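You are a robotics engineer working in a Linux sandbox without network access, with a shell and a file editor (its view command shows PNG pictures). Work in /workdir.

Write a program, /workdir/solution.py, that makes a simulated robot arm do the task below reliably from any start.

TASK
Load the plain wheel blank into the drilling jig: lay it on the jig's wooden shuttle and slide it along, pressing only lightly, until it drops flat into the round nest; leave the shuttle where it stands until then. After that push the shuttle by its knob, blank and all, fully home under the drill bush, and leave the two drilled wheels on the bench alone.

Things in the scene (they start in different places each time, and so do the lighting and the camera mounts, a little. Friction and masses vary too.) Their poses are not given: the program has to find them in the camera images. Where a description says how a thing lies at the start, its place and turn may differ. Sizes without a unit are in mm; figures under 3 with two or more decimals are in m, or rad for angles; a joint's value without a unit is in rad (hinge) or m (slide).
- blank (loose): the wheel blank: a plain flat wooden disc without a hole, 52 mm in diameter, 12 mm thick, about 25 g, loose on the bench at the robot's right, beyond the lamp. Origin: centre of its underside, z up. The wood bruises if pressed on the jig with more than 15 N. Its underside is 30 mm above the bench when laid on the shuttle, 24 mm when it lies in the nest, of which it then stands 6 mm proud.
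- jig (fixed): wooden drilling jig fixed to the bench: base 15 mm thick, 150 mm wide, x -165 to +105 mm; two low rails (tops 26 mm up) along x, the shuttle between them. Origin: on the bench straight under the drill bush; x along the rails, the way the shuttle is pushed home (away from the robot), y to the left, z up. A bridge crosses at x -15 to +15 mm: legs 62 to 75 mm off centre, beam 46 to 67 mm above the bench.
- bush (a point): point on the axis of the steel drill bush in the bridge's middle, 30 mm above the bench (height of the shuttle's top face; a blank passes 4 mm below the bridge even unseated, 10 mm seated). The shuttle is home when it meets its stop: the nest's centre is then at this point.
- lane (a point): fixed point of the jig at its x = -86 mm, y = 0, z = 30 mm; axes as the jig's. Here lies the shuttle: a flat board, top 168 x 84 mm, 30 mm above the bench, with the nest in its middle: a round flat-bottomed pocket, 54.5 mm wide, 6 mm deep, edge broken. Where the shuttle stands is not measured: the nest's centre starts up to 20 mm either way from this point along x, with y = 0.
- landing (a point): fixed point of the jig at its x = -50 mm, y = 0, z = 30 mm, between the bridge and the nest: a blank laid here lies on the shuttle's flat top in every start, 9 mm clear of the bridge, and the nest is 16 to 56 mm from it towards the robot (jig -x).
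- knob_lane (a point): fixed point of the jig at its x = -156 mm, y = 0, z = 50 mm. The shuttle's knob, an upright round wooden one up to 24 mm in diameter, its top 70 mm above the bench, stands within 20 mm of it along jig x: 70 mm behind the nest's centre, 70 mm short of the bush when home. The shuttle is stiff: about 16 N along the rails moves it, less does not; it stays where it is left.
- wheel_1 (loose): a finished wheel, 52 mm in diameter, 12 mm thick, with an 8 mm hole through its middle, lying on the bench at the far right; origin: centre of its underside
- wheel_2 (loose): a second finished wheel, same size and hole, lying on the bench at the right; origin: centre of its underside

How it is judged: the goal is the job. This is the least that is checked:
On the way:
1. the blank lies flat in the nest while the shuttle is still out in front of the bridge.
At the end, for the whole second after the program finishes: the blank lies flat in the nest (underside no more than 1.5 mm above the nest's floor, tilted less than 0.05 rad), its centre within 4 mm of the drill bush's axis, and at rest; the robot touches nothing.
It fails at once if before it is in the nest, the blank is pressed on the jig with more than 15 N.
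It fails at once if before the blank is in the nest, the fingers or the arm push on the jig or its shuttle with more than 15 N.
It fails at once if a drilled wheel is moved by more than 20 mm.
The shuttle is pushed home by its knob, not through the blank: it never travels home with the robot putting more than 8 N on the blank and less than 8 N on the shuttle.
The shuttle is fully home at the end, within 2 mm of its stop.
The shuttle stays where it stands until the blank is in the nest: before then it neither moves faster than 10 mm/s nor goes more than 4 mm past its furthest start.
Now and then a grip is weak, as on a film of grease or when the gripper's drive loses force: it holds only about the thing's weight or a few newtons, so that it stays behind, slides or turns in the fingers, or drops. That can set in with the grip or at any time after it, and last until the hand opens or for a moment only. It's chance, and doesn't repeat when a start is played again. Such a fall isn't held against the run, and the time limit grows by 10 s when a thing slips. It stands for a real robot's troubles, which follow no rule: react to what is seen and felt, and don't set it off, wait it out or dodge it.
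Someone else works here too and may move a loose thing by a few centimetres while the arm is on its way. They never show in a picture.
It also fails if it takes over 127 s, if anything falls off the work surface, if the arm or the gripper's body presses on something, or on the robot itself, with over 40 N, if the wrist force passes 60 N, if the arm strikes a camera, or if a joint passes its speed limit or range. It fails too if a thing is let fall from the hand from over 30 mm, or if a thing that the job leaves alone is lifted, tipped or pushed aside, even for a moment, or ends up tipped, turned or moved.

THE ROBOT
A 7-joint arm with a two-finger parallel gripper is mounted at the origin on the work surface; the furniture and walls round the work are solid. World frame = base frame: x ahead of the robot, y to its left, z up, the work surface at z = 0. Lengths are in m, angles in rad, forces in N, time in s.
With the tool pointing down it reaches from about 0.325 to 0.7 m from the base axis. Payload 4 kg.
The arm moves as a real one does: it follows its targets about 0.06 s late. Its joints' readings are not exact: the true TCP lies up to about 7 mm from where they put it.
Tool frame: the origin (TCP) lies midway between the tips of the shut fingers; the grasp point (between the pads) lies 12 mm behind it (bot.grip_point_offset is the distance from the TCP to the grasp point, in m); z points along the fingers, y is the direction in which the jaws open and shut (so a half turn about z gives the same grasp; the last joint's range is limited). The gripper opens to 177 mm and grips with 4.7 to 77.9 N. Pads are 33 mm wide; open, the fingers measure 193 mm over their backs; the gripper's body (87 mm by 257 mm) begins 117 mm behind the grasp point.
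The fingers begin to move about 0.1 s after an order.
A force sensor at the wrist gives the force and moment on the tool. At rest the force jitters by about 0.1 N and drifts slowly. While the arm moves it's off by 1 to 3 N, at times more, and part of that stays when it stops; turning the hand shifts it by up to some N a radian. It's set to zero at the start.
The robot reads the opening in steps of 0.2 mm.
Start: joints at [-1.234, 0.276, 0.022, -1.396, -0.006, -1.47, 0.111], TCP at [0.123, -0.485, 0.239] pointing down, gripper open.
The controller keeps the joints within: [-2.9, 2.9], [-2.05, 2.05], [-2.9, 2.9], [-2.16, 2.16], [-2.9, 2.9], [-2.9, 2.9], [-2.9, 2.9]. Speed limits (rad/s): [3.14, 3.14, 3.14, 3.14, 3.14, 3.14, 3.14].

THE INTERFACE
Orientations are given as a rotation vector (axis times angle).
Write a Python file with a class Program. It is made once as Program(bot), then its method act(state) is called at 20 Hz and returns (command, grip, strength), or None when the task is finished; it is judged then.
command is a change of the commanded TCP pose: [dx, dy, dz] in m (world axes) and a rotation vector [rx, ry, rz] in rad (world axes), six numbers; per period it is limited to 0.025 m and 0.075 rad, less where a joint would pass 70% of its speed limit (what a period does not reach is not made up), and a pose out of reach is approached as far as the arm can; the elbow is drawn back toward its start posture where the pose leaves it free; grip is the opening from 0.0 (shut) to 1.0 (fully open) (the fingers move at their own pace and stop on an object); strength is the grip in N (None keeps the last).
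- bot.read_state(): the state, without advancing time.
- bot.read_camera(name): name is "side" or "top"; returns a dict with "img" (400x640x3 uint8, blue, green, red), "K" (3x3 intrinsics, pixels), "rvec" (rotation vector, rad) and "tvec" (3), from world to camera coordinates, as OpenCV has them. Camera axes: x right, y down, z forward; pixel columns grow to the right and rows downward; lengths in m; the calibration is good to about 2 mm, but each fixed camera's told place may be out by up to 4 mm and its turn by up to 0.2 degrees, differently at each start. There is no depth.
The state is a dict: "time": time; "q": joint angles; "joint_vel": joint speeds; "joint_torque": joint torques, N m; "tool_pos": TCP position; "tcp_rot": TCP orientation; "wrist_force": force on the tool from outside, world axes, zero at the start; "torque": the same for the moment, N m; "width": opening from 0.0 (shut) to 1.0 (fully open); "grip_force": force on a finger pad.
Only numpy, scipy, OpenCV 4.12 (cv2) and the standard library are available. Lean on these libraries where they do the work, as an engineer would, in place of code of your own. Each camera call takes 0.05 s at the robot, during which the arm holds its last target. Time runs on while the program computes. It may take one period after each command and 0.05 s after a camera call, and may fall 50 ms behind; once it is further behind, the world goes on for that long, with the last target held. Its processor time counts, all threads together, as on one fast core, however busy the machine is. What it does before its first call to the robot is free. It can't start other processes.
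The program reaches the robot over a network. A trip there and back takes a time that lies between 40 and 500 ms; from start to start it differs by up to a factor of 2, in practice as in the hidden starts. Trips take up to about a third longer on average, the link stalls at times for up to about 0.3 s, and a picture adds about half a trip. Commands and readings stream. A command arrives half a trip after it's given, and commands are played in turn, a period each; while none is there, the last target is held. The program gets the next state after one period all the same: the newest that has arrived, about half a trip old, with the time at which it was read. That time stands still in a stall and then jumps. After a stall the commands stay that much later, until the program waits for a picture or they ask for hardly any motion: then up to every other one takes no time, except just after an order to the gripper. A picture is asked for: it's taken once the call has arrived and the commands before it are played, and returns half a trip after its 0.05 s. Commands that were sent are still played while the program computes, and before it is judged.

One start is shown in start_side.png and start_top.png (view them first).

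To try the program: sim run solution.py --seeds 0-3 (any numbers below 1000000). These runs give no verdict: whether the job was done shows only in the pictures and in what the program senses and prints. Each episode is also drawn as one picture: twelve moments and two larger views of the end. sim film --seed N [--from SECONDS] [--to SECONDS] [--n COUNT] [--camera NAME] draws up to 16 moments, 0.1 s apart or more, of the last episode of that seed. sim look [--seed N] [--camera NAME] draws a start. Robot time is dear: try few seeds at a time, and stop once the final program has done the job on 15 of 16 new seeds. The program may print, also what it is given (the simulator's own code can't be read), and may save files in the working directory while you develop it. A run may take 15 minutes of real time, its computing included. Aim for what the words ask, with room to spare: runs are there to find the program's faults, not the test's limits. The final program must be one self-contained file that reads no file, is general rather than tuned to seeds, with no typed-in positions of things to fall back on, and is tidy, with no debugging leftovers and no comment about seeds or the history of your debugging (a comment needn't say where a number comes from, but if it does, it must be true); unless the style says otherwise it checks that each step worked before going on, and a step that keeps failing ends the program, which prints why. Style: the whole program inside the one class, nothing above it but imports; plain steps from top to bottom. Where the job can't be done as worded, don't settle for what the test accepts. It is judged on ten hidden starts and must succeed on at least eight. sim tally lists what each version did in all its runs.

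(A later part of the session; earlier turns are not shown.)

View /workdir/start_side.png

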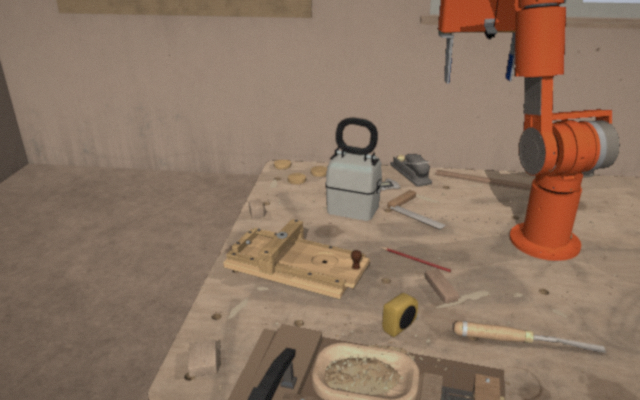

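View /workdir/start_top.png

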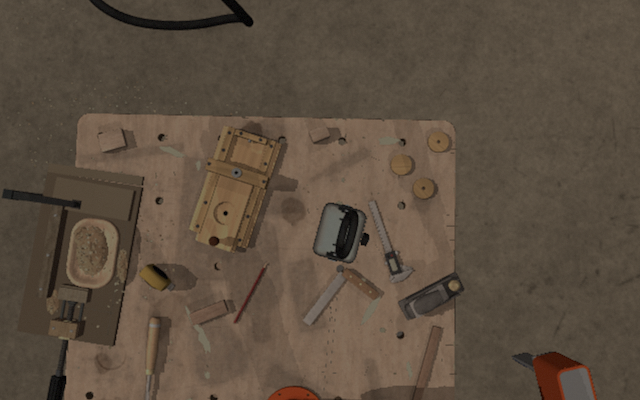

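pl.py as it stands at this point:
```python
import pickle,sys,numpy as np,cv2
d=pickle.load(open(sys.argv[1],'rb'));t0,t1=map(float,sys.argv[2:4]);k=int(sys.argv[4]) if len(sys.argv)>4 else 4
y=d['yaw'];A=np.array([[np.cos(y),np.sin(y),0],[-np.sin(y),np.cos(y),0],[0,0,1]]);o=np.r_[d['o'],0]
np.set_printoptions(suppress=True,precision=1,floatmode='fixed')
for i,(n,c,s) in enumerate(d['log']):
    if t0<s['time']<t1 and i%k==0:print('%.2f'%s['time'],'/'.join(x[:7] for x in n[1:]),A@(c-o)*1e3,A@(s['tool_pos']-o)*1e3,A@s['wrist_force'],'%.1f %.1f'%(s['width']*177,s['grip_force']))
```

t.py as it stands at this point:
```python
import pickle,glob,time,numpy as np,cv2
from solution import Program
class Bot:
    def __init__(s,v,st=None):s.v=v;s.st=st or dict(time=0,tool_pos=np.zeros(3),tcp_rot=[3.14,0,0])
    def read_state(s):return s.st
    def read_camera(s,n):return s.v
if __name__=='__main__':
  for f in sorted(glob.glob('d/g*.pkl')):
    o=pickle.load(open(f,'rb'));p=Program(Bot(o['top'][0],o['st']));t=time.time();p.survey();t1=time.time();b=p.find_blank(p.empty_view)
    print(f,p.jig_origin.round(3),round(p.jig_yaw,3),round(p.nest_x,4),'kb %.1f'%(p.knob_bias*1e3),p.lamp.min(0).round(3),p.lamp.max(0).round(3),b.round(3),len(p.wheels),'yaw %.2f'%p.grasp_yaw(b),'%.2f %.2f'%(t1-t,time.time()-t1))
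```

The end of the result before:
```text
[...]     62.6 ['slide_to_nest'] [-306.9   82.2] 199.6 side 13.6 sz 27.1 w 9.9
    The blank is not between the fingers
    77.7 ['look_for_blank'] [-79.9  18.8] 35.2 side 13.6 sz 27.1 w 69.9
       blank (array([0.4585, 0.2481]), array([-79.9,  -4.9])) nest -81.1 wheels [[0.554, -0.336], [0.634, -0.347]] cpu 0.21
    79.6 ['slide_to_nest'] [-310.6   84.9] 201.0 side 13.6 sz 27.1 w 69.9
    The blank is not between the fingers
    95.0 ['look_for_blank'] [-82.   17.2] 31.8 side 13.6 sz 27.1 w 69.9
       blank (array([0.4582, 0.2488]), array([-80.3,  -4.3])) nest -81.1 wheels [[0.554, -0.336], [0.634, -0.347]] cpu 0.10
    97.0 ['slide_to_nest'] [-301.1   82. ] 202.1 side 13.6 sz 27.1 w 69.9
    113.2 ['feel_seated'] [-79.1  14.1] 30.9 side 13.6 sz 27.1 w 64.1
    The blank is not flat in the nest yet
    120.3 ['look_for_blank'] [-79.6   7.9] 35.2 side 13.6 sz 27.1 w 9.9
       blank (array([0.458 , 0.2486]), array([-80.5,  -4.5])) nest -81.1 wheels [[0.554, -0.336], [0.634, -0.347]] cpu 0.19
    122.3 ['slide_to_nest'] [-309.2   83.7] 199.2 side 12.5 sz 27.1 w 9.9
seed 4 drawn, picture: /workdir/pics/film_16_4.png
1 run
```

```bash
cd /workdir; f=$(ls -t d/r_*|head -1); python3 pl.py $f 2 61 4; cat > pv.py <<'E'
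import pickle,sys,numpy as np,cv2
from t import *
rows=[]
for f in sys.argv[1:]:
    d=pickle.load(open(f,'rb'));p=Program(Bot(d['pics'][0]));p.survey()
    G=p.jig_origin+p.grid(np.arange(.0,-.18,-.0005),np.arange(.06,-.06,-.0005))@p.jig_axes
    r=[]
    for v in d['pics'][1:9]:
        p.bot.v=v;w=p.take_picture();px=p.project(w,G,.042).astype('f')
        r.append(cv2.convertScaleAbs(cv2.remap(v['img'],px[...,0],px[...,1],cv2.INTER_CUBIC),alpha=1.6))
    rows.append(np.hstack(r+[r[0]*0]*(8-len(r))))
cv2.imwrite('d/all.png',np.vstack(rows))
E
python3 pv.py $f
```

View /workdir/d/all.png

```text
2.04 look_fo/look_fr/travel/glide [  33.4 -578.6  150.0] [ -72.7 -669.1  151.6] [ 0.2 -0.2  1.4] 177.0 0.0
2.21 look_fo/look_fr/travel/glide [  62.4 -553.5  150.0] [ -34.9 -636.2  151.9] [-1.3  0.4  1.9] 177.0 0.0
2.44 look_fo/look_fr/travel/glide [  65.8 -550.5  150.0] [  17.8 -590.4  152.0] [ 0.6 -0.3  0.6] 177.0 0.0
3.23 pick/travel/glide [  68.8 -546.5  150.0] [  62.7 -554.1  151.7] [0.7 0.3 0.1] 177.0 0.0
3.43 pick/travel/glide [  92.5 -514.3  150.0] [  62.9 -553.6  151.7] [ 1.2 -0.0  0.1] 177.0 0.0
3.66 pick/travel/glide [ 127.6 -466.8  150.0] [  63.7 -553.1  151.7] [ 0.1  0.8 -0.9] 155.3 0.0
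3.87 pick/travel/glide [ 155.6 -418.0  150.0] [  81.4 -528.0  151.8] [-0.7 -0.5 -0.4] 114.2 0.0
3.97 pick/travel/glide [ 154.8 -378.0  150.0] [  98.8 -504.6  151.8] [ 0.5 -2.7 -2.0] 94.2 0.0
4.26 pick/travel/glide [ 152.2 -370.3  150.0] [ 149.4 -427.6  150.8] [ 4.4  6.2 -2.9] 82.1 0.0
4.46 pick/glide [ 152.2 -370.3  148.8] [ 152.6 -420.2  152.0] [ 0.6 -4.2 -0.6] 82.1 0.0
4.67 pick/glide [ 152.2 -370.3  128.8] [ 151.6 -373.4  150.1] [ 0.4  1.9 -0.6] 82.1 0.0
4.87 pick/glide [ 152.2 -370.3   90.0] [ 150.1 -372.1  150.4] [0.7 0.9 0.7] 82.1 0.0
5.07 pick/glide [ 152.2 -370.3   50.7] [ 150.1 -373.5  148.3] [-0.2  1.2 -0.2] 82.1 0.0
5.26 pick/glide [ 152.2 -370.3   26.5] [ 150.6 -373.3  126.2] [ 2.1 -0.1  0.4] 82.1 0.0
5.44 pick/glide [ 152.2 -370.3   24.0] [ 150.5 -373.1   89.8] [-1.2 -0.3 -0.6] 82.1 0.0
5.60 pick/touch_d/rest/wait [ 152.2 -370.3   24.0] [ 150.5 -373.1   58.5] [ 1.1  1.1 -0.2] 82.1 0.0
5.83 pick/touch_d/rest/wait [ 152.2 -370.3   24.0] [ 150.0 -372.9   29.4] [ 0.3 -0.6 -0.5] 82.1 0.0
6.07 pick/touch_d/rest/wait [ 152.2 -370.3   24.0] [ 149.9 -372.7   26.4] [ 0.4  0.3 -0.3] 82.1 0.0
6.24 pick/touch_d/rest/wait [ 152.2 -370.3   24.0] [ 149.4 -372.6   25.7] [0.3 0.1 0.1] 82.1 0.0
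6.46 pick/touch_d/rest/wait [ 152.2 -370.3   24.0] [ 148.9 -372.6   25.2] [ 0.2 -0.3  0.1] 82.1 0.0
6.67 pick/touch_d/rest/wait [ 152.2 -370.3   24.0] [ 148.5 -372.6   24.9] [ 0.3 -0.2  0.2] 82.1 0.0
6.87 pick/touch_d/rest/wait [ 152.2 -370.3   24.0] [ 149.3 -372.6   25.3] [0.6 0.0 0.1] 82.1 0.0
7.05 pick/touch_d/rest/wait [ 152.2 -370.3   24.0] [ 149.6 -372.5   25.5] [0.5 0.1 0.3] 82.1 0.0
7.27 pick/touch_d [ 152.2 -370.3   23.5] [ 149.8 -372.5   25.6] [0.6 0.0 0.3] 82.1 0.0
7.46 pick/touch_d [ 152.2 -370.3   21.5] [ 149.8 -372.5   25.6] [0.7 0.2 0.2] 82.1 0.0
7.67 pick/touch_d [ 152.2 -370.3   20.9] [ 149.9 -372.5   25.6] [ 0.7  0.1 -0.0] 82.1 0.0
7.86 pick/touch_d [ 152.2 -370.3   20.4] [ 149.6 -372.6   25.0] [0.7 0.5 0.0] 82.1 0.0
8.07 pick/touch_d [ 152.2 -370.3   18.9] [ 150.9 -372.5   23.5] [ 0.5  0.2 -0.4] 82.1 0.0
8.25 pick/touch_d [ 152.2 -370.3   18.7] [ 151.0 -372.5   23.3] [ 0.5  0.6 -0.0] 82.1 0.0
8.42 pick/touch_d [ 152.2 -370.3   17.8] [ 150.4 -372.5   22.4] [-0.2  0.3 -0.1] 82.1 0.0
8.63 pick/touch_d [ 152.2 -370.3   16.0] [ 149.9 -372.5   20.6] [ 0.3 -0.3 -0.4] 82.1 0.0
8.84 pick/touch_d [ 152.2 -370.3   15.2] [ 149.9 -372.5   19.8] [ 0.2 -0.1 -0.1] 82.1 0.0
9.05 pick/touch_d [ 152.2 -370.3   13.2] [ 149.7 -372.5   17.7] [-0.1  0.0  0.3] 82.1 0.0
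9.27 pick/touch_d [ 152.2 -370.3   12.3] [ 149.8 -372.6   16.9] [ 0.7 -0.1  0.3] 82.1 0.0
9.45 pick/touch_d [ 152.2 -370.3   10.5] [ 149.7 -372.5   15.0] [0.4 0.2 0.5] 82.1 0.0
9.64 pick/touch_d [ 152.2 -370.3    9.5] [ 149.8 -372.5   14.1] [0.7 0.1 0.7] 82.1 0.0
9.85 pick/touch_d [ 152.2 -370.3    8.2] [ 149.8 -372.6   12.4] [ 0.5 -0.4  0.2] 82.1 0.0
10.07 pick/touch_d [ 152.2 -370.3    6.5] [ 149.7 -372.5   11.1] [ 0.2  0.0 -0.1] 82.1 0.0
10.26 pick/touch_d [ 152.2 -370.3    5.4] [ 149.8 -372.6   10.0] [0.2 0.3 0.1] 82.1 0.0
10.47 pick/touch_d [ 152.2 -370.3    3.5] [ 149.6 -372.5    8.1] [-0.1 -0.2  0.2] 82.1 0.0
10.66 pick/touch_d [ 152.2 -370.3    2.6] [ 149.8 -372.5    7.2] [0.1 0.0 0.2] 82.1 0.0
10.85 pick/touch_d [ 152.2 -370.3    0.8] [ 149.7 -372.5    5.4] [ 0.0  0.3 -0.1] 82.1 0.0
11.01 pick/touch_d [ 152.2 -370.3    0.1] [ 149.8 -372.5    4.7] [-0.1  0.6  0.3] 82.1 0.0
11.27 pick/touch_d [ 152.2 -370.3   -1.9] [ 149.7 -372.5    2.6] [0.2 0.3 0.4] 82.1 0.0
11.46 pick/touch_d [ 152.2 -370.3   -2.7] [ 149.7 -372.6    1.9] [0.1 0.4 0.4] 82.1 0.0
11.62 pick/touch_d [ 152.2 -370.3   -3.9] [ 149.7 -372.5    0.6] [ 0.2  0.1 -0.3] 82.1 0.0
11.85 pick/touch_d/rest/wait [ 152.2 -370.3   -4.8] [ 149.8 -372.7   -0.6] [0.0 0.3 3.6] 82.1 1.7
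12.06 pick/touch_d/rest/wait [ 152.2 -370.3   -4.8] [ 149.8 -372.7   -0.7] [-0.5  0.5  7.7] 82.1 3.9
12.27 pick/touch_d/rest/wait [ 152.2 -370.3   -4.8] [ 150.0 -372.9   -0.7] [-1.7  0.8 12.1] 82.1 6.1
12.46 pick/shift/glide [ 152.2 -370.4   -4.5] [ 150.0 -372.9   -0.7] [-1.6  0.7 12.1] 82.1 6.0
12.66 pick/shift/glide [ 151.6 -371.3   -1.3] [ 150.0 -372.8   -0.7] [-1.6  0.9 11.9] 82.1 5.9
12.87 pick/shift/glide [ 151.2 -371.7    0.4] [ 150.0 -372.8   -0.7] [-1.4  0.7 11.8] 82.1 5.8
13.05 pick/shift/rest/wait [ 151.2 -371.7    0.5] [ 149.9 -372.8   -0.7] [-1.0  0.8 11.4] 82.1 5.5
13.25 pick/shift/rest/wait [ 151.2 -371.7    0.5] [ 149.8 -372.6   -0.7] [-0.2  0.5  6.4] 82.1 3.0
13.47 pick/shift [ 151.5 -372.0    2.8] [ 149.8 -372.6   -0.7] [0.3 0.8 6.2] 82.1 2.9
13.65 pick/shift/rest/wait [ 151.5 -372.0    2.8] [ 149.8 -372.6   -0.7] [0.4 0.8 5.8] 82.1 2.7
13.87 pick/shift/rest/wait [ 151.5 -372.0    2.8] [ 147.6 -372.7   -0.3] [-0.1 -0.1 -0.9] 82.1 0.0
14.06 pick/shift/rest/wait [ 151.5 -372.0    2.8] [ 147.2 -373.1    1.4] [0.2 0.6 0.1] 82.1 0.0
14.26 pick/shift/rest/wait [ 151.5 -372.0    2.8] [ 148.2 -373.8    3.3] [ 0.4  0.4 -0.2] 82.1 0.0
14.43 pick/shift/rest/wait [ 151.5 -372.0    2.8] [ 148.7 -374.1    4.0] [0.4 0.2 0.1] 82.1 0.0
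14.66 pick/shift/rest/wait [ 151.5 -372.0    2.8] [ 148.9 -374.2    4.3] [0.3 0.4 0.2] 82.1 0.0
14.86 pick/shift/rest/wait [ 152.7 -370.4   -1.0] [ 149.0 -374.2    4.4] [0.3 0.3 0.1] 82.1 0.0
15.07 pick/shift/rest/wait [ 152.7 -370.4   -1.0] [ 149.0 -374.2    4.4] [ 0.3  0.2 -0.0] 82.1 0.0
15.27 pick/shift/rest/wait [ 152.7 -370.4   -1.0] [ 150.0 -374.0    3.5] [ 0.4 -0.0 -0.2] 82.1 0.0
15.44 pick/shift/rest/wait [ 152.7 -370.4   -1.0] [ 150.5 -373.6    2.7] [-0.0  0.3  0.6] 82.1 0.0
15.63 pick/shift/rest/wait [ 152.7 -370.4   -1.0] [ 150.3 -372.9    1.4] [ 0.2 -0.1  0.3] 82.1 0.0
15.83 pick/shift/rest/wait [ 152.7 -370.4   -1.0] [ 150.2 -372.6    0.8] [-0.1  0.1  0.4] 82.1 0.0
15.98 pick/shift/rest/wait [ 152.7 -370.4   -1.0] [ 150.2 -372.5    0.7] [0.1 0.0 0.3] 82.1 0.0
16.27 pick/close_o/set_ope/wait [ 152.7 -370.4   -1.0] [ 150.2 -372.4    0.7] [ 0.0 -0.0  0.2] 82.1 0.0
16.46 pick/close_o/set_ope/wait [ 152.7 -370.4   -1.0] [ 150.2 -372.4    0.7] [-0.1 -0.1  0.2] 82.1 0.0
16.66 pick/close_o/set_ope/wait [ 152.7 -370.4   -1.0] [ 150.2 -372.5    0.7] [0.2 0.1 0.1] 63.5 0.0
16.86 pick/close_o/set_ope/wait [ 152.7 -370.4   -1.0] [ 150.2 -372.5    0.7] [0.2 0.2 0.3] 51.4 12.0
17.05 pick/glide [ 152.7 -370.4   -0.5] [ 150.2 -372.5    0.7] [0.2 0.2 0.4] 51.4 12.0
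17.26 pick/glide [ 152.3 -370.8    7.5] [ 150.2 -372.5    0.7] [0.1 0.1 0.2] 51.4 12.0
17.47 pick/glide [ 151.6 -371.3   20.8] [ 150.2 -372.7    0.7] [ 0.2  0.1 -0.2] 51.4 12.0
17.67 pick/glide [ 151.4 -371.4   24.8] [ 148.8 -373.1    5.2] [ 1.1  0.4 -1.3] 51.4 12.0
17.86 pick/rest/wait [ 151.4 -371.4   24.9] [ 149.3 -373.5   20.7] [ 0.2 -0.1  0.3] 51.4 12.0
18.03 pick/rest/wait [ 151.4 -371.4   24.9] [ 149.1 -374.2   26.3] [ 0.3 -0.1  0.2] 51.4 12.0
18.27 pick/rest/wait [ 151.4 -371.4   24.9] [ 148.8 -374.1   26.3] [ 0.5 -0.3 -0.5] 51.4 12.0
18.47 pick/rest/wait [ 151.4 -371.4   24.9] [ 148.9 -373.9   26.5] [ 0.4 -0.1 -0.3] 51.4 12.0
18.67 lay_on_/travel/glide [ 151.4 -371.4   25.3] [ 148.9 -373.8   26.6] [ 0.3 -0.0 -0.4] 51.4 12.0
18.85 lay_on_/travel/glide [ 151.4 -371.4   45.0] [ 148.9 -373.7   26.6] [ 0.3 -0.2 -0.4] 51.4 12.0
19.03 lay_on_/travel/glide [ 151.4 -371.1   99.6] [ 148.9 -373.7   26.6] [ 0.4 -0.1 -0.3] 51.4 12.0
19.27 lay_on_/travel/glide [ 147.6 -354.4  142.4] [ 147.9 -373.7   44.4] [ 0.3 -0.8 -2.9] 51.4 12.0
19.47 lay_on_/travel/glide [ 136.2 -302.4  149.2] [ 148.9 -373.2   98.9] [-0.4 -0.3 -1.3] 51.4 12.0
19.67 lay_on_/travel/glide [ 123.0 -244.0  149.2] [ 145.8 -366.3  144.4] [ 0.7 -3.1  2.5] 51.4 12.0
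19.87 lay_on_/travel/glide [ 100.9 -190.0  149.2] [ 135.9 -306.9  153.2] [ 1.0 -0.6  0.7] 51.4 12.0
20.04 lay_on_/travel/glide [  63.8 -143.5  149.2] [ 124.2 -270.0  152.9] [ 0.7 -1.7  0.9] 51.4 12.0
20.27 lay_on_/travel/glide [ 24.6 -98.0 149.2] [ 103.6 -198.5  152.2] [2.7 0.8 0.2] 51.4 12.0
20.47 lay_on_/travel/glide [-14.5 -52.6 149.2] [  68.2 -151.9  152.5] [-1.9 -0.6  1.6] 51.4 12.0
20.63 lay_on_/travel/glide [-49.3 -12.2 149.2] [  35.3 -113.6  152.8] [-0.5 -0.2 -0.2] 51.4 12.0
20.81 lay_on_/travel/glide [-60.6   0.9 149.2] [  0.9 -73.8 152.9] [-0.3 -2.6  0.6] 51.4 12.0
21.06 lay_on_/glide [-60.8   1.1 149.1] [-46.4 -19.2 152.9] [-0.5  0.8 -0.9] 51.4 12.0
21.24 lay_on_/glide [-60.8   1.1 142.5] [-63.4   0.2 152.7] [-1.1  1.2  0.3] 51.4 12.0
21.45 lay_on_/glide [-60.8   1.1 124.2] [-62.7  -1.6 152.8] [0.6 0.3 0.1] 51.4 12.0
21.67 lay_on_/glide [-60.8   1.1 104.2] [-61.9  -1.0 147.9] [0.7 0.9 0.5] 51.4 12.0
21.81 lay_on_/glide [-60.8   1.1  84.2] [-62.6  -1.0 135.5] [-0.6 -0.2  0.2] 51.4 12.0
22.07 lay_on_/glide [-58.7   1.1  64.8] [-63.2  -1.1 109.0] [0.3 0.8 0.4] 51.4 12.0
22.22 lay_on_/glide [-51.4   1.1  50.1] [-63.3  -1.1  94.0] [ 1.4  1.3 -1.7] 51.4 12.0
22.43 lay_on_/glide [-48.8   1.1  46.2] [-62.7  -0.9  72.6] [ 0.5  1.8 -1.3] 51.4 12.0
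22.66 lay_on_/touch_d/rest/wait [-48.8   1.1  46.2] [-56.3  -1.1  53.5] [ 0.4  0.5 -1.0] 51.4 12.0
22.84 lay_on_/touch_d/rest/wait [-48.8   1.1  46.2] [-52.2  -3.6  46.7] [ 0.3  0.2 -0.6] 51.4 12.0
23.04 lay_on_/touch_d/rest/wait [-48.8   1.1  46.2] [-51.0  -2.4  47.5] [0.5 0.5 0.1] 51.4 12.0
23.25 lay_on_/touch_d/rest/wait [-48.8   1.1  46.2] [-51.2  -1.4  47.8] [0.2 0.0 0.3] 51.4 12.0
23.45 lay_on_/touch_d/rest/wait [-48.8   1.1  46.2] [-51.3  -1.1  47.8] [ 0.3 -0.2  0.2] 51.4 12.0
23.66 lay_on_/touch_d [-48.8   1.1  45.7] [-51.2  -1.0  47.8] [ 0.2 -0.2 -0.0] 51.4 12.0
23.86 lay_on_/touch_d [-48.8   1.1  44.6] [-51.2  -1.0  47.8] [ 0.3 -0.2  0.0] 51.4 12.0
24.04 lay_on_/touch_d [-48.8   1.1  44.5] [-51.2  -1.1  47.7] [0.9 0.4 0.3] 51.4 12.0
24.26 lay_on_/touch_d [-48.8   1.1  43.5] [-51.4  -1.3  46.5] [ 0.3  0.1 -0.4] 51.4 12.0
24.40 lay_on_/touch_d [-48.8   1.1  42.9] [-51.5  -1.3  46.1] [ 0.3  0.2 -0.4] 51.4 12.0
24.67 lay_on_/touch_d [-48.8   1.1  42.2] [-51.3  -1.1  45.4] [ 0.3  0.5 -0.4] 51.4 12.0
24.83 lay_on_/touch_d [-48.8   1.1  41.4] [-51.2  -1.1  44.6] [ 0.5  0.1 -0.4] 51.4 12.0
25.07 lay_on_/touch_d [-48.8   1.1  40.8] [-51.4  -1.3  44.0] [ 0.6  0.0 -0.6] 51.4 12.0
25.23 lay_on_/touch_d [-48.8   1.1  40.0] [-51.3  -1.2  43.3] [ 0.5  0.4 -0.2] 51.4 12.0
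25.47 lay_on_/touch_d [-48.8   1.1  39.4] [-51.2  -1.0  42.6] [ 0.2 -0.2 -0.5] 51.4 12.0
25.66 lay_on_/touch_d [-48.8   1.1  38.7] [-51.2  -1.0  41.9] [ 0.4  0.2 -0.5] 51.4 12.0
25.82 lay_on_/touch_d [-48.8   1.1  38.3] [-51.2  -1.0  41.5] [ 0.8  0.2 -0.3] 51.4 12.0
25.98 lay_on_/touch_d [-48.8   1.1  37.7] [-51.1  -0.9  40.9] [0.4 0.4 0.1] 51.4 12.0
26.27 lay_on_/touch_d [-48.8   1.1  36.9] [-51.1  -0.9  40.1] [ 0.7  0.3 -0.2] 51.4 12.0
26.46 lay_on_/touch_d [-48.8   1.1  36.3] [-51.0  -0.8  39.5] [ 0.1  0.3 -0.4] 51.4 12.0
26.67 lay_on_/touch_d [-48.8   1.1  35.7] [-50.9  -0.7  38.9] [ 0.3  0.4 -0.5] 51.4 12.0
26.82 lay_on_/touch_d [-48.8   1.1  35.4] [-50.9  -0.7  38.6] [ 0.3  0.4 -0.3] 51.4 12.0
27.07 lay_on_/touch_d [-48.8   1.1  34.8] [-50.8  -0.6  38.0] [ 0.0  0.6 -0.2] 51.4 12.0
27.23 lay_on_/touch_d [-48.8   1.1  34.2] [-50.9  -0.7  37.5] [0.2 0.4 0.1] 51.4 12.0
27.45 lay_on_/touch_d [-48.8   1.1  33.5] [-51.2  -1.0  36.7] [0.5 0.1 0.1] 51.4 12.0
27.65 lay_on_/touch_d [-48.8   1.1  33.0] [-51.2  -1.1  36.2] [0.2 0.1 0.1] 51.4 12.0
27.84 lay_on_/touch_d [-48.8   1.1  32.2] [-51.3  -1.1  35.4] [ 0.5 -0.1  0.2] 51.4 12.0
28.06 lay_on_/touch_d [-48.8   1.1  31.5] [-51.3  -1.1  34.7] [ 0.2  0.1 -0.3] 51.4 12.0
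28.26 lay_on_/touch_d [-48.8   1.1  30.8] [-51.3  -1.1  34.0] [ 0.4 -0.2 -0.5] 51.4 12.0
28.44 lay_on_/touch_d [-48.8   1.1  30.0] [-51.3  -1.1  33.3] [ 0.7 -0.0 -0.2] 51.4 12.0
28.65 lay_on_/touch_d [-48.8   1.1  29.4] [-51.3  -1.1  32.6] [ 0.4 -0.4  0.1] 51.4 12.0
28.86 lay_on_/touch_d [-48.8   1.1  28.6] [-51.3  -1.1  31.8] [ 0.5  0.1 -0.3] 51.4 12.0
29.06 lay_on_/touch_d [-48.8   1.1  27.8] [-51.3  -1.1  31.0] [ 0.5  0.2 -0.2] 51.4 12.0
29.27 lay_on_/touch_d/rest/wait [-48.8   1.1  27.6] [-51.3  -1.1  30.8] [0.1 0.5 3.7] 51.4 12.0
29.46 lay_on_/touch_d/rest/wait [-48.8   1.1  27.6] [-51.3  -1.1  30.7] [0.1 0.3 7.5] 51.4 12.0
29.67 lay_on_/set_ope/wait [-48.8   1.1  27.6] [-51.3  -1.1  30.7] [-0.1  0.2  8.1] 51.4 12.0
29.87 lay_on_/set_ope/wait [-48.8   1.1  27.6] [-51.3  -1.1  30.7] [-0.1  0.4  8.3] 51.4 12.0
30.05 lay_on_/set_ope/wait [-48.8   1.1  27.6] [-51.3  -1.1  30.7] [0.0 0.3 8.3] 51.4 12.0
30.27 lay_on_/set_ope/wait [-48.8   1.1  27.6] [-51.6  -4.6  29.6] [-3.7 -5.7 10.2] 69.0 5.1
30.47 lay_on_/set_ope/wait [-48.8   1.1  27.6] [-51.6  -5.0  29.6] [-4.6 -5.8 11.8] 69.9 6.1
30.65 look_fo/look_fr/travel/glide [-48.8   1.1  32.7] [-51.6  -5.1  29.6] [-4.6 -5.7 11.5] 69.9 6.0
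30.85 look_fo/look_fr/travel/glide [-48.8   1.1  73.0] [-51.6  -5.0  29.6] [-4.3 -5.4 10.9] 69.9 5.7
31.07 look_fo/look_fr/travel/glide [-48.8   1.1 132.6] [-52.0  -5.0  29.9] [ 1.0 -0.5 -0.8] 69.9 0.1
31.26 look_fo/look_fr/travel/glide [-57.0   3.8 184.0] [-53.6  -2.4  60.3] [ 0.5 -0.4  0.8] 69.9 0.0
31.43 look_fo/look_fr/travel/glide [-100.1   17.8  198.6] [-53.2  -1.1 112.1] [-0.3  0.2 -1.0] 69.9 0.0
31.66 look_fo/look_fr/travel/glide [-157.0   36.3  198.8] [-56.3  -0.2 174.5] [-2.2  0.7  2.3] 69.9 0.0
31.86 look_fo/look_fr/travel/glide [-214.1   54.8  198.8] [-89.8  10.6 198.7] [ 1.5 -0.0  0.2] 69.9 0.0
32.07 look_fo/look_fr/travel/glide [-271.2   73.3  198.8] [-154.6   33.7  199.3] [ 0.4 -0.8 -1.4] 69.9 0.0
32.27 look_fo/look_fr/travel/glide [-322.5   90.0  198.8] [-211.6   51.8  199.5] [ 0.6 -0.5  0.5] 69.9 0.0
32.43 look_fo/look_fr/travel/glide [-339.9   95.6  198.8] [-259.4   67.0  199.6] [-0.2  0.1 -0.3] 69.9 0.0
33.17 slide_t/travel/glide [-340.2   95.8  198.4] [-343.0   92.6  199.8] [0.6 0.3 0.0] 69.9 0.0
33.35 slide_t/travel/glide [-338.9   95.4  180.1] [-342.9   93.0  200.1] [0.8 0.4 0.2] 69.9 0.0
33.59 slide_t/travel/glide [-313.4   87.9  151.7] [-341.7   93.1  200.6] [ 0.3 -0.2  0.1] 78.0 0.0
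33.79 slide_t/travel/glide [-258.6   71.9  148.8] [-341.1   95.8  186.7] [0.0 1.3 0.6] 85.7 0.0
33.84 slide_t/travel/glide [-201.0   55.1  148.8] [-339.3   95.0  177.8] [ 1.3  3.1 -0.4] 85.9 0.0
34.18 slide_t/travel/glide [-143.4   38.3  148.8] [-283.5   72.9  150.5] [ 3.3 -1.1  0.5] 85.9 0.0
34.37 slide_t/travel/glide [-86.7  21.8 148.8] [-261.8   71.3  150.3] [-0.2 -2.3 -0.6] 85.9 0.0
34.58 slide_t/travel/glide [-51.7  11.5 148.8] [-198.7   52.9  150.2] [ 2.6 -0.2  3.4] 85.9 0.0
34.79 slide_t/travel/glide [-48.0  10.4 148.8] [-137.0   35.3  150.1] [-2.2  2.7  0.1] 85.9 0.0
34.99 slide_t/glide [-48.0  10.4 146.2] [-81.2  19.4 149.9] [ 1.7 -0.7  1.7] 85.9 0.0
35.17 slide_t/glide [-48.0  10.4 126.1] [-52.4   9.3 149.8] [0.6 0.5 0.0] 85.9 0.0
35.33 slide_t/glide [-48.0  10.4  96.3] [-50.1   8.0 150.2] [ 0.8 -0.2 -0.6] 85.9 0.0
35.58 slide_t/glide [-48.0  10.4  66.6] [-50.3   9.9 148.5] [0.2 0.9 0.0] 85.9 0.0
35.79 slide_t/glide [-48.0  10.4  47.1] [-50.5   9.1 123.9] [ 2.3  1.2 -0.3] 85.9 0.0
35.95 slide_t/glide [-48.0  10.4  44.8] [-50.5   8.9 100.0] [ 2.2 -2.0  0.1] 85.9 0.0
36.19 slide_t/touch_d/rest/wait [-48.0  10.4  44.8] [-50.4   8.7  64.5] [ 0.8  1.2 -1.1] 85.9 0.0
36.39 slide_t/touch_d/rest/wait [-48.0  10.4  44.8] [-50.8   8.5  47.8] [ 0.3  0.2 -0.6] 85.9 0.0
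36.59 slide_t/touch_d/rest/wait [-48.0  10.4  44.8] [-50.4   8.4  46.4] [ 0.4 -0.1  0.0] 85.9 0.0
36.79 slide_t/touch_d/rest/wait [-48.0  10.4  44.8] [-50.5   8.1  45.9] [0.5 0.2 0.1] 85.9 0.0
36.97 slide_t/touch_d/rest/wait [-48.0  10.4  44.8] [-50.7   8.0  45.5] [ 0.7  0.0 -0.2] 85.9 0.0
37.19 slide_t/touch_d/rest/wait [-48.0  10.4  44.8] [-50.8   7.9  45.1] [ 0.9  0.1 -0.6] 85.9 0.0
37.27 slide_t/touch_d/rest/wait [-48.0  10.4  44.8] [-50.7   7.9  45.2] [ 0.2  0.1 -0.2] 85.9 0.0
37.58 slide_t/touch_d/rest/wait [-48.0  10.4  44.8] [-50.6   8.1  46.3] [ 0.6  0.2 -0.4] 85.9 0.0
37.78 slide_t/touch_d [-48.0  10.4  44.5] [-50.4   8.2  46.4] [ 0.6  0.2 -0.3] 85.9 0.0
37.99 slide_t/touch_d [-48.0  10.4  43.5] [-50.5   8.2  46.4] [ 0.6  0.1 -0.6] 85.9 0.0
38.19 slide_t/touch_d [-48.0  10.4  43.1] [-50.5   8.2  46.4] [ 0.5 -0.1 -0.5] 85.9 0.0
38.33 slide_t/touch_d [-48.0  10.4  43.0] [-50.4   8.2  46.4] [ 0.7 -0.1 -0.5] 85.9 0.0
38.54 slide_t/touch_d [-48.0  10.4  42.5] [-50.4   8.3  45.7] [ 0.6  0.2 -0.3] 85.9 0.0
38.77 slide_t/touch_d [-48.0  10.4  42.1] [-50.3   8.3  45.3] [ 0.5  0.1 -0.4] 85.9 0.0
38.96 slide_t/touch_d [-48.0  10.4  41.9] [-50.4   8.3  45.1] [ 0.5 -0.1 -0.6] 85.9 0.0
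39.17 slide_t/touch_d [-48.0  10.4  41.5] [-50.3   8.3  44.7] [ 0.7  0.4 -0.1] 85.9 0.0
39.38 slide_t/touch_d [-48.0  10.4  41.2] [-50.3   8.4  44.4] [ 0.4  0.3 -0.1] 85.9 0.0
39.59 slide_t/touch_d [-48.0  10.4  40.9] [-50.3   8.4  44.1] [ 0.6  0.3 -0.2] 85.9 0.0
39.79 slide_t/touch_d [-48.0  10.4  40.2] [-50.4   8.3  43.3] [ 0.2  0.4 -0.5] 85.9 0.0
39.98 slide_t/touch_d [-48.0  10.4  39.5] [-50.4   8.2  42.7] [0.3 0.3 0.1] 85.9 0.0
40.17 slide_t/touch_d [-48.0  10.4  38.6] [-50.5   8.2  41.8] [ 0.4  0.3 -0.1] 85.9 0.0
40.37 slide_t/touch_d [-48.0  10.4  38.0] [-50.5   8.2  41.2] [ 0.6 -0.1  0.0] 85.9 0.0
40.58 slide_t/touch_d [-48.0  10.4  37.5] [-50.4   8.2  40.7] [ 0.8 -0.3  0.1] 85.9 0.0
40.79 slide_t/touch_d [-48.0  10.4  36.7] [-50.5   8.2  39.7] [ 0.5 -0.2  0.1] 85.9 0.0
40.99 slide_t/touch_d [-48.0  10.4  36.0] [-50.4   8.2  39.2] [ 0.7 -0.0  0.1] 85.9 0.0
41.17 slide_t/touch_d [-48.0  10.4  35.3] [-50.5   8.2  38.5] [ 0.3  0.1 -0.0] 85.9 0.0
41.38 slide_t/touch_d [-48.0  10.4  34.5] [-50.5   8.2  37.7] [ 0.7  0.0 -0.2] 85.9 0.0
41.58 slide_t/touch_d [-48.0  10.4  33.8] [-50.5   8.2  37.0] [ 0.5  0.0 -0.1] 85.9 0.0
41.75 slide_t/touch_d [-48.0  10.4  33.1] [-50.5   8.2  36.3] [0.4 0.0 0.1] 85.9 0.0
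41.99 slide_t/touch_d [-48.0  10.4  32.3] [-50.5   8.2  35.5] [0.3 0.0 0.5] 85.9 0.0
42.19 slide_t/touch_d [-48.0  10.4  31.5] [-50.5   8.2  34.6] [ 0.5 -0.3  0.3] 85.9 0.0
42.38 slide_t/touch_d [-48.0  10.4  30.9] [-50.5   8.2  34.1] [0.3 0.1 0.6] 85.9 0.0
42.57 slide_t/touch_d [-48.0  10.4  30.0] [-50.5   8.2  33.2] [0.8 0.1 0.2] 85.9 0.0
42.79 slide_t/touch_d [-48.0  10.4  29.3] [-50.5   8.2  32.5] [ 1.0 -0.2  0.1] 85.9 0.0
42.98 slide_t/touch_d [-48.0  10.4  28.6] [-50.5   8.2  31.8] [ 0.7 -0.0 -0.3] 85.9 0.0
43.18 slide_t/touch_d [-48.0  10.4  27.8] [-50.5   8.2  30.9] [ 0.6 -0.1 -0.3] 85.9 0.0
43.33 slide_t/touch_d [-48.0  10.4  27.2] [-50.5   8.2  30.3] [ 0.4  0.1 -0.4] 85.9 0.0
43.58 slide_t/touch_d [-48.0  10.4  26.2] [-50.5   8.2  29.4] [0.9 0.1 0.0] 85.9 0.0
43.79 slide_t/touch_d [-48.0  10.4  25.7] [-50.5   8.3  28.9] [ 0.9  0.4 -0.4] 85.9 0.0
43.94 slide_t/touch_d [-48.0  10.4  24.9] [-50.5   8.2  28.1] [ 0.9  0.3 -0.3] 85.9 0.0
44.18 slide_t/touch_d [-48.0  10.4  24.2] [-50.5   8.1  27.4] [0.8 0.2 1.2] 85.9 0.6
44.36 slide_t/touch_d/rest/wait [-48.0  10.4  24.2] [-50.5   8.1  27.3] [0.6 0.5 4.2] 85.9 2.2
44.57 slide_t/touch_d/rest/wait [-48.0  10.4  24.2] [-50.5   8.1  27.1] [0.4 0.5 7.8] 85.9 4.0
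44.77 slide_t/shift/glide [-47.9  10.5  24.5] [-50.5   8.1  27.1] [0.4 0.6 7.9] 85.9 4.0
44.97 slide_t/shift/glide [-47.8  10.6  28.3] [-50.5   8.1  27.1] [0.5 0.6 7.9] 85.9 4.0
45.19 slide_t/shift/glide [-47.6  10.7  30.7] [-50.6   8.1  27.1] [0.4 0.6 7.9] 85.9 4.0
45.38 slide_t/shift/rest/wait [-47.6  10.7  30.7] [-50.8   8.1  27.1] [1.2 0.5 6.8] 85.9 3.2
45.58 slide_t/shift/rest/wait [-47.6  10.7  30.7] [-52.3   6.7  28.0] [ 0.4 -0.1 -0.2] 85.9 0.0
45.76 slide_t/shift/rest/wait [-47.6  10.7  30.7] [-50.8   7.9  30.6] [ 0.9  0.2 -0.3] 85.9 0.0
45.99 slide_t/shift/rest/wait [-47.6  10.7  30.7] [-50.1   8.2  31.9] [0.3 0.0 0.2] 85.9 0.0
46.16 slide_t/shift/rest/wait [-47.6  10.7  30.7] [-50.0   8.3  32.2] [ 0.1 -0.3 -0.4] 85.9 0.0
46.38 slide_t/close_o/set_ope/wait [-47.6  10.7  30.7] [-50.0   8.4  32.4] [ 0.1 -0.1 -0.2] 85.9 0.0
46.59 slide_t/close_o/set_ope/wait [-47.6  10.7  30.7] [-50.0   8.4  32.4] [ 0.1 -0.0 -0.3] 85.9 0.0
46.79 slide_t/close_o/set_ope/wait [-47.6  10.7  30.7] [-50.1   8.5  32.4] [ 0.2  0.2 -0.4] 85.9 0.0
46.97 slide_t/close_o/set_ope/wait [-47.6  10.7  30.7] [-50.2   8.4  32.3] [ 0.3 -0.0 -0.2] 67.4 0.1
47.17 slide_t/close_o/set_ope/wait [-47.6  10.7  30.7] [-50.2   8.5  32.4] [ 0.3 -0.1 -0.1] 51.4 12.0
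47.27 slide_t/close_o/set_ope/wait [-47.6  10.7  30.7] [-50.2   8.5  32.4] [ 0.4 -0.2 -0.3] 51.4 12.0
47.58 slide_t [-50.1  10.8  30.6] [-50.2   8.5  32.4] [ 0.0 -0.2  0.4] 51.4 12.0
47.78 slide_t [-52.1  10.9  30.5] [-50.2   8.5  32.4] [ 0.5 -0.3 -0.3] 51.4 12.0
47.98 slide_t [-54.1  10.9  30.4] [-50.9   8.5  33.4] [ 1.1 -0.1 -0.4] 51.4 12.0
48.17 slide_t [-56.1  11.0  30.3] [-53.7   8.5  32.6] [ 0.6 -0.1 -0.2] 51.4 12.0
48.38 slide_t [-58.1  11.0  30.2] [-56.4   9.3  32.4] [1.4 0.2 0.5] 51.4 12.0
48.59 slide_t [-60.2  10.8  30.2] [-58.2   9.2  32.3] [1.3 0.3 1.9] 51.4 12.0
48.78 slide_t [-62.1  10.8  30.2] [-59.8   8.7  32.3] [2.1 0.3 2.8] 51.4 12.0
48.98 slide_t [-64.1  10.8  30.3] [-61.9   8.6  32.3] [ 2.7 -0.2  4.4] 51.4 12.0
49.16 slide_t [-65.9  10.9  30.5] [-63.8   8.7  32.3] [1.7 0.4 4.7] 51.4 12.0
49.34 slide_t [-67.7  10.9  30.7] [-65.2   8.7  32.2] [2.5 0.3 5.1] 51.4 12.0
49.59 slide_t [-70.2  10.9  30.9] [-68.2   8.7  32.2] [2.7 0.5 4.3] 51.4 12.0
49.79 slide_t [-72.2  10.9  31.0] [-70.6   8.7  32.2] [1.7 0.3 4.2] 51.4 12.0
49.99 slide_t [-74.2  11.0  31.1] [-73.1   8.6  32.2] [ 1.0 -0.2  3.1] 51.4 12.0
50.19 slide_t [-76.1  11.0  31.2] [-74.7   8.5  32.3] [ 0.8 -0.5  1.8] 51.4 12.0
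50.38 slide_t [-77.3  11.1  31.1] [-76.9   8.5  32.3] [ 0.8  0.4 -0.3] 51.4 12.0
50.59 slide_t [-78.2  11.2  31.0] [-78.8   8.5  32.4] [ 0.9  0.1 -0.4] 51.4 12.0
50.77 slide_t [-78.6  11.2  30.9] [-79.8   8.8  32.5] [ 1.0 -0.1 -0.8] 51.4 12.0
50.96 slide_t [-78.8  11.2  30.7] [-80.6   8.9  32.6] [ 1.2  0.1 -1.2] 51.4 12.0
51.14 slide_t/touch_d/rest/wait [-78.9  11.2  30.6] [-81.1   9.0  32.5] [ 1.4  0.1 -0.9] 51.4 12.0
51.34 slide_t/touch_d/rest/wait [-78.9  11.2  30.6] [-81.3   9.0  32.4] [ 1.1  0.2 -0.5] 51.4 12.0
51.52 slide_t/touch_d [-78.9  11.2  30.4] [-81.3   9.0  32.4] [ 1.2  0.3 -0.1] 51.4 12.0
51.77 slide_t/touch_d [-78.9  11.2  29.3] [-81.4   9.0  32.4] [ 1.2  0.2 -0.2] 51.4 12.0
51.97 slide_t/touch_d [-78.9  11.2  28.9] [-81.4   9.0  32.4] [ 1.0  0.0 -0.1] 51.4 12.0
52.17 slide_t/touch_d [-78.9  11.2  28.8] [-81.4   9.0  32.2] [0.9 0.0 2.9] 51.4 12.0
52.39 slide_t/touch_d/rest/wait [-78.9  11.2  28.7] [-81.3   9.0  32.2] [ 0.7 -0.1  4.6] 51.4 12.0
52.56 slide_t/touch_d/rest/wait [-78.9  11.2  28.7] [-81.3   9.0  32.2] [ 0.3 -0.4  5.3] 51.4 12.0
52.79 slide_t/set_ope/wait [-78.9  11.2  28.7] [-81.3   9.0  32.1] [ 0.4 -0.4  5.7] 51.4 12.0
52.94 slide_t/set_ope/wait [-78.9  11.2  28.7] [-81.3   9.0  32.1] [ 0.3 -0.2  5.4] 51.4 12.0
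53.17 slide_t/set_ope/wait [-78.9  11.2  28.7] [-81.4   9.0  31.6] [0.8 0.3 0.4] 54.7 0.0
53.39 slide_t/set_ope/wait [-78.9  11.2  28.7] [-81.7   8.7  30.4] [1.0 0.1 0.1] 63.9 0.0
53.59 feel_se/glide [-78.9  11.2  28.7] [-81.8   8.6  30.1] [0.9 0.2 0.5] 64.1 0.0
53.78 feel_se/glide [-79.0  11.2  31.7] [-81.8   8.5  30.0] [0.9 0.3 0.3] 64.1 0.0
53.97 feel_se/glide [-79.1  11.0  41.8] [-81.8   8.5  30.0] [0.7 0.3 0.4] 64.1 0.0
54.19 feel_se/glide [-79.1  11.0  44.7] [-82.0   8.2  30.8] [ 0.9  0.2 -1.5] 64.1 0.0
54.38 feel_se/rest/wait [-79.1  11.0  44.7] [-81.9   8.4  39.0] [ 0.9 -0.3  0.4] 64.1 0.0
54.58 feel_se/rest/wait [-79.1  11.0  44.7] [-81.6   8.8  45.9] [ 0.8 -0.1 -0.2] 64.1 0.0
54.79 feel_se/set_ope/wait [-79.1  11.0  44.7] [-81.7   8.6  46.1] [ 0.5  0.3 -0.1] 64.1 0.0
54.99 feel_se/set_ope/wait [-79.1  11.0  44.7] [-81.8   8.6  46.2] [0.4 0.3 0.2] 64.1 0.0
55.17 feel_se/set_ope/wait [-79.1  11.0  44.7] [-81.7   8.7  46.3] [ 0.6  0.5 -0.2] 64.1 0.0
55.37 feel_se/set_ope/wait [-79.1  11.0  44.7] [-81.6   8.8  46.4] [ 0.5  0.3 -0.1] 34.3 0.0
55.59 feel_se/set_ope/wait [-79.1  11.0  44.7] [-81.6   8.8  46.4] [ 0.4  0.4 -0.1] 10.5 0.0
55.79 feel_se/touch_d/rest/wait [-79.1  11.0  44.7] [-81.7   8.8  46.4] [0.3 0.3 0.1] 10.1 0.0
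55.98 feel_se/touch_d/rest/wait [-79.1  11.0  44.7] [-81.6   8.8  46.4] [ 0.4  0.4 -0.0] 9.9 0.0
56.15 feel_se/touch_d/rest/wait [-79.1  11.0  44.7] [-81.6   8.8  46.4] [ 0.5  0.4 -0.1] 9.9 0.0
56.30 feel_se/touch_d [-79.1  11.0  43.7] [-81.7   8.8  46.4] [ 0.4  0.3 -0.1] 9.9 0.0
56.59 feel_se/touch_d [-79.1  11.0  43.0] [-81.6   8.8  46.4] [ 0.6  0.1 -0.0] 9.9 0.0
56.79 feel_se/touch_d [-79.1  11.0  42.8] [-81.6   8.8  46.4] [ 0.4  0.2 -0.1] 9.9 0.0
56.98 feel_se/touch_d [-79.1  11.0  42.7] [-81.3   9.5  46.4] [ 0.6  0.3 -0.4] 9.9 0.0
57.19 feel_se/touch_d [-79.1  11.0  42.5] [-80.8  10.0  46.4] [0.6 0.1 0.3] 9.9 0.0
57.38 feel_se/touch_d [-79.1  11.0  42.4] [-81.1   9.6  45.9] [ 0.5 -0.0 -0.3] 9.9 0.0
57.59 feel_se/touch_d [-79.1  11.0  41.5] [-81.5   9.0  44.7] [ 0.4  0.4 -0.3] 9.9 0.0
57.77 feel_se/touch_d [-79.1  11.0  40.9] [-81.7   8.9  44.1] [0.9 0.2 0.2] 9.9 0.0
57.98 feel_se/touch_d [-79.1  11.0  40.0] [-81.7   8.8  43.1] [ 0.9  0.0 -0.2] 9.9 0.0
58.18 feel_se/touch_d [-79.1  11.0  39.2] [-81.7   8.8  42.5] [ 0.3 -0.1  0.2] 9.9 0.0
58.38 feel_se/touch_d [-79.1  11.0  38.5] [-81.7   8.8  41.8] [ 0.8 -0.4 -0.1] 9.9 0.0
58.58 feel_se/touch_d [-79.1  11.0  37.6] [-81.7   8.8  40.9] [ 1.1 -0.0  0.1] 9.9 0.0
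58.73 feel_se/touch_d [-79.1  11.0  37.2] [-81.7   8.8  40.4] [0.8 0.3 0.3] 9.9 0.0
58.99 feel_se/touch_d [-79.1  11.0  36.1] [-81.7   8.8  39.3] [0.5 0.4 0.3] 9.9 0.0
59.17 feel_se/touch_d [-79.1  11.0  35.7] [-81.7   8.8  38.9] [0.5 0.3 0.5] 9.9 0.0
59.38 feel_se/touch_d [-79.1  11.0  34.7] [-81.7   8.8  37.9] [0.4 0.0 0.2] 9.9 0.0
59.57 feel_se/touch_d [-79.1  11.0  34.1] [-81.7   8.9  37.4] [0.7 0.3 0.1] 9.9 0.0
59.78 feel_se/touch_d [-79.1  11.0  33.1] [-81.7   8.8  36.4] [ 0.8  0.3 -0.1] 9.9 0.0
59.97 feel_se/touch_d [-79.1  11.0  32.5] [-81.5   8.6  35.8] [ 0.7  0.1 -0.0] 9.9 0.0
60.19 feel_se/touch_d/rest/wait [-79.1  11.0  32.2] [-81.4   8.5  35.3] [0.4 0.1 3.2] 9.9 1.6
60.38 feel_se/touch_d/rest/wait [-79.1  11.0  32.2] [-81.4   8.5  35.3] [ 0.2 -0.0  7.6] 9.9 3.8
60.52 feel_se/touch_d/rest/wait [-79.1  11.0  32.2] [-81.4   8.5  35.2] [ 0.0 -0.1  8.7] 9.9 4.2
60.76 look_fo/look_fr/travel/glide [-79.1  11.0  37.3] [-81.4   8.5  35.3] [0.1 0.0 8.5] 9.9 4.2
60.98 look_fo/look_fr/travel/glide [-79.1  11.0  77.6] [-81.4   8.5  35.3] [ 0.1 -0.1  8.4] 9.9 4.2
```

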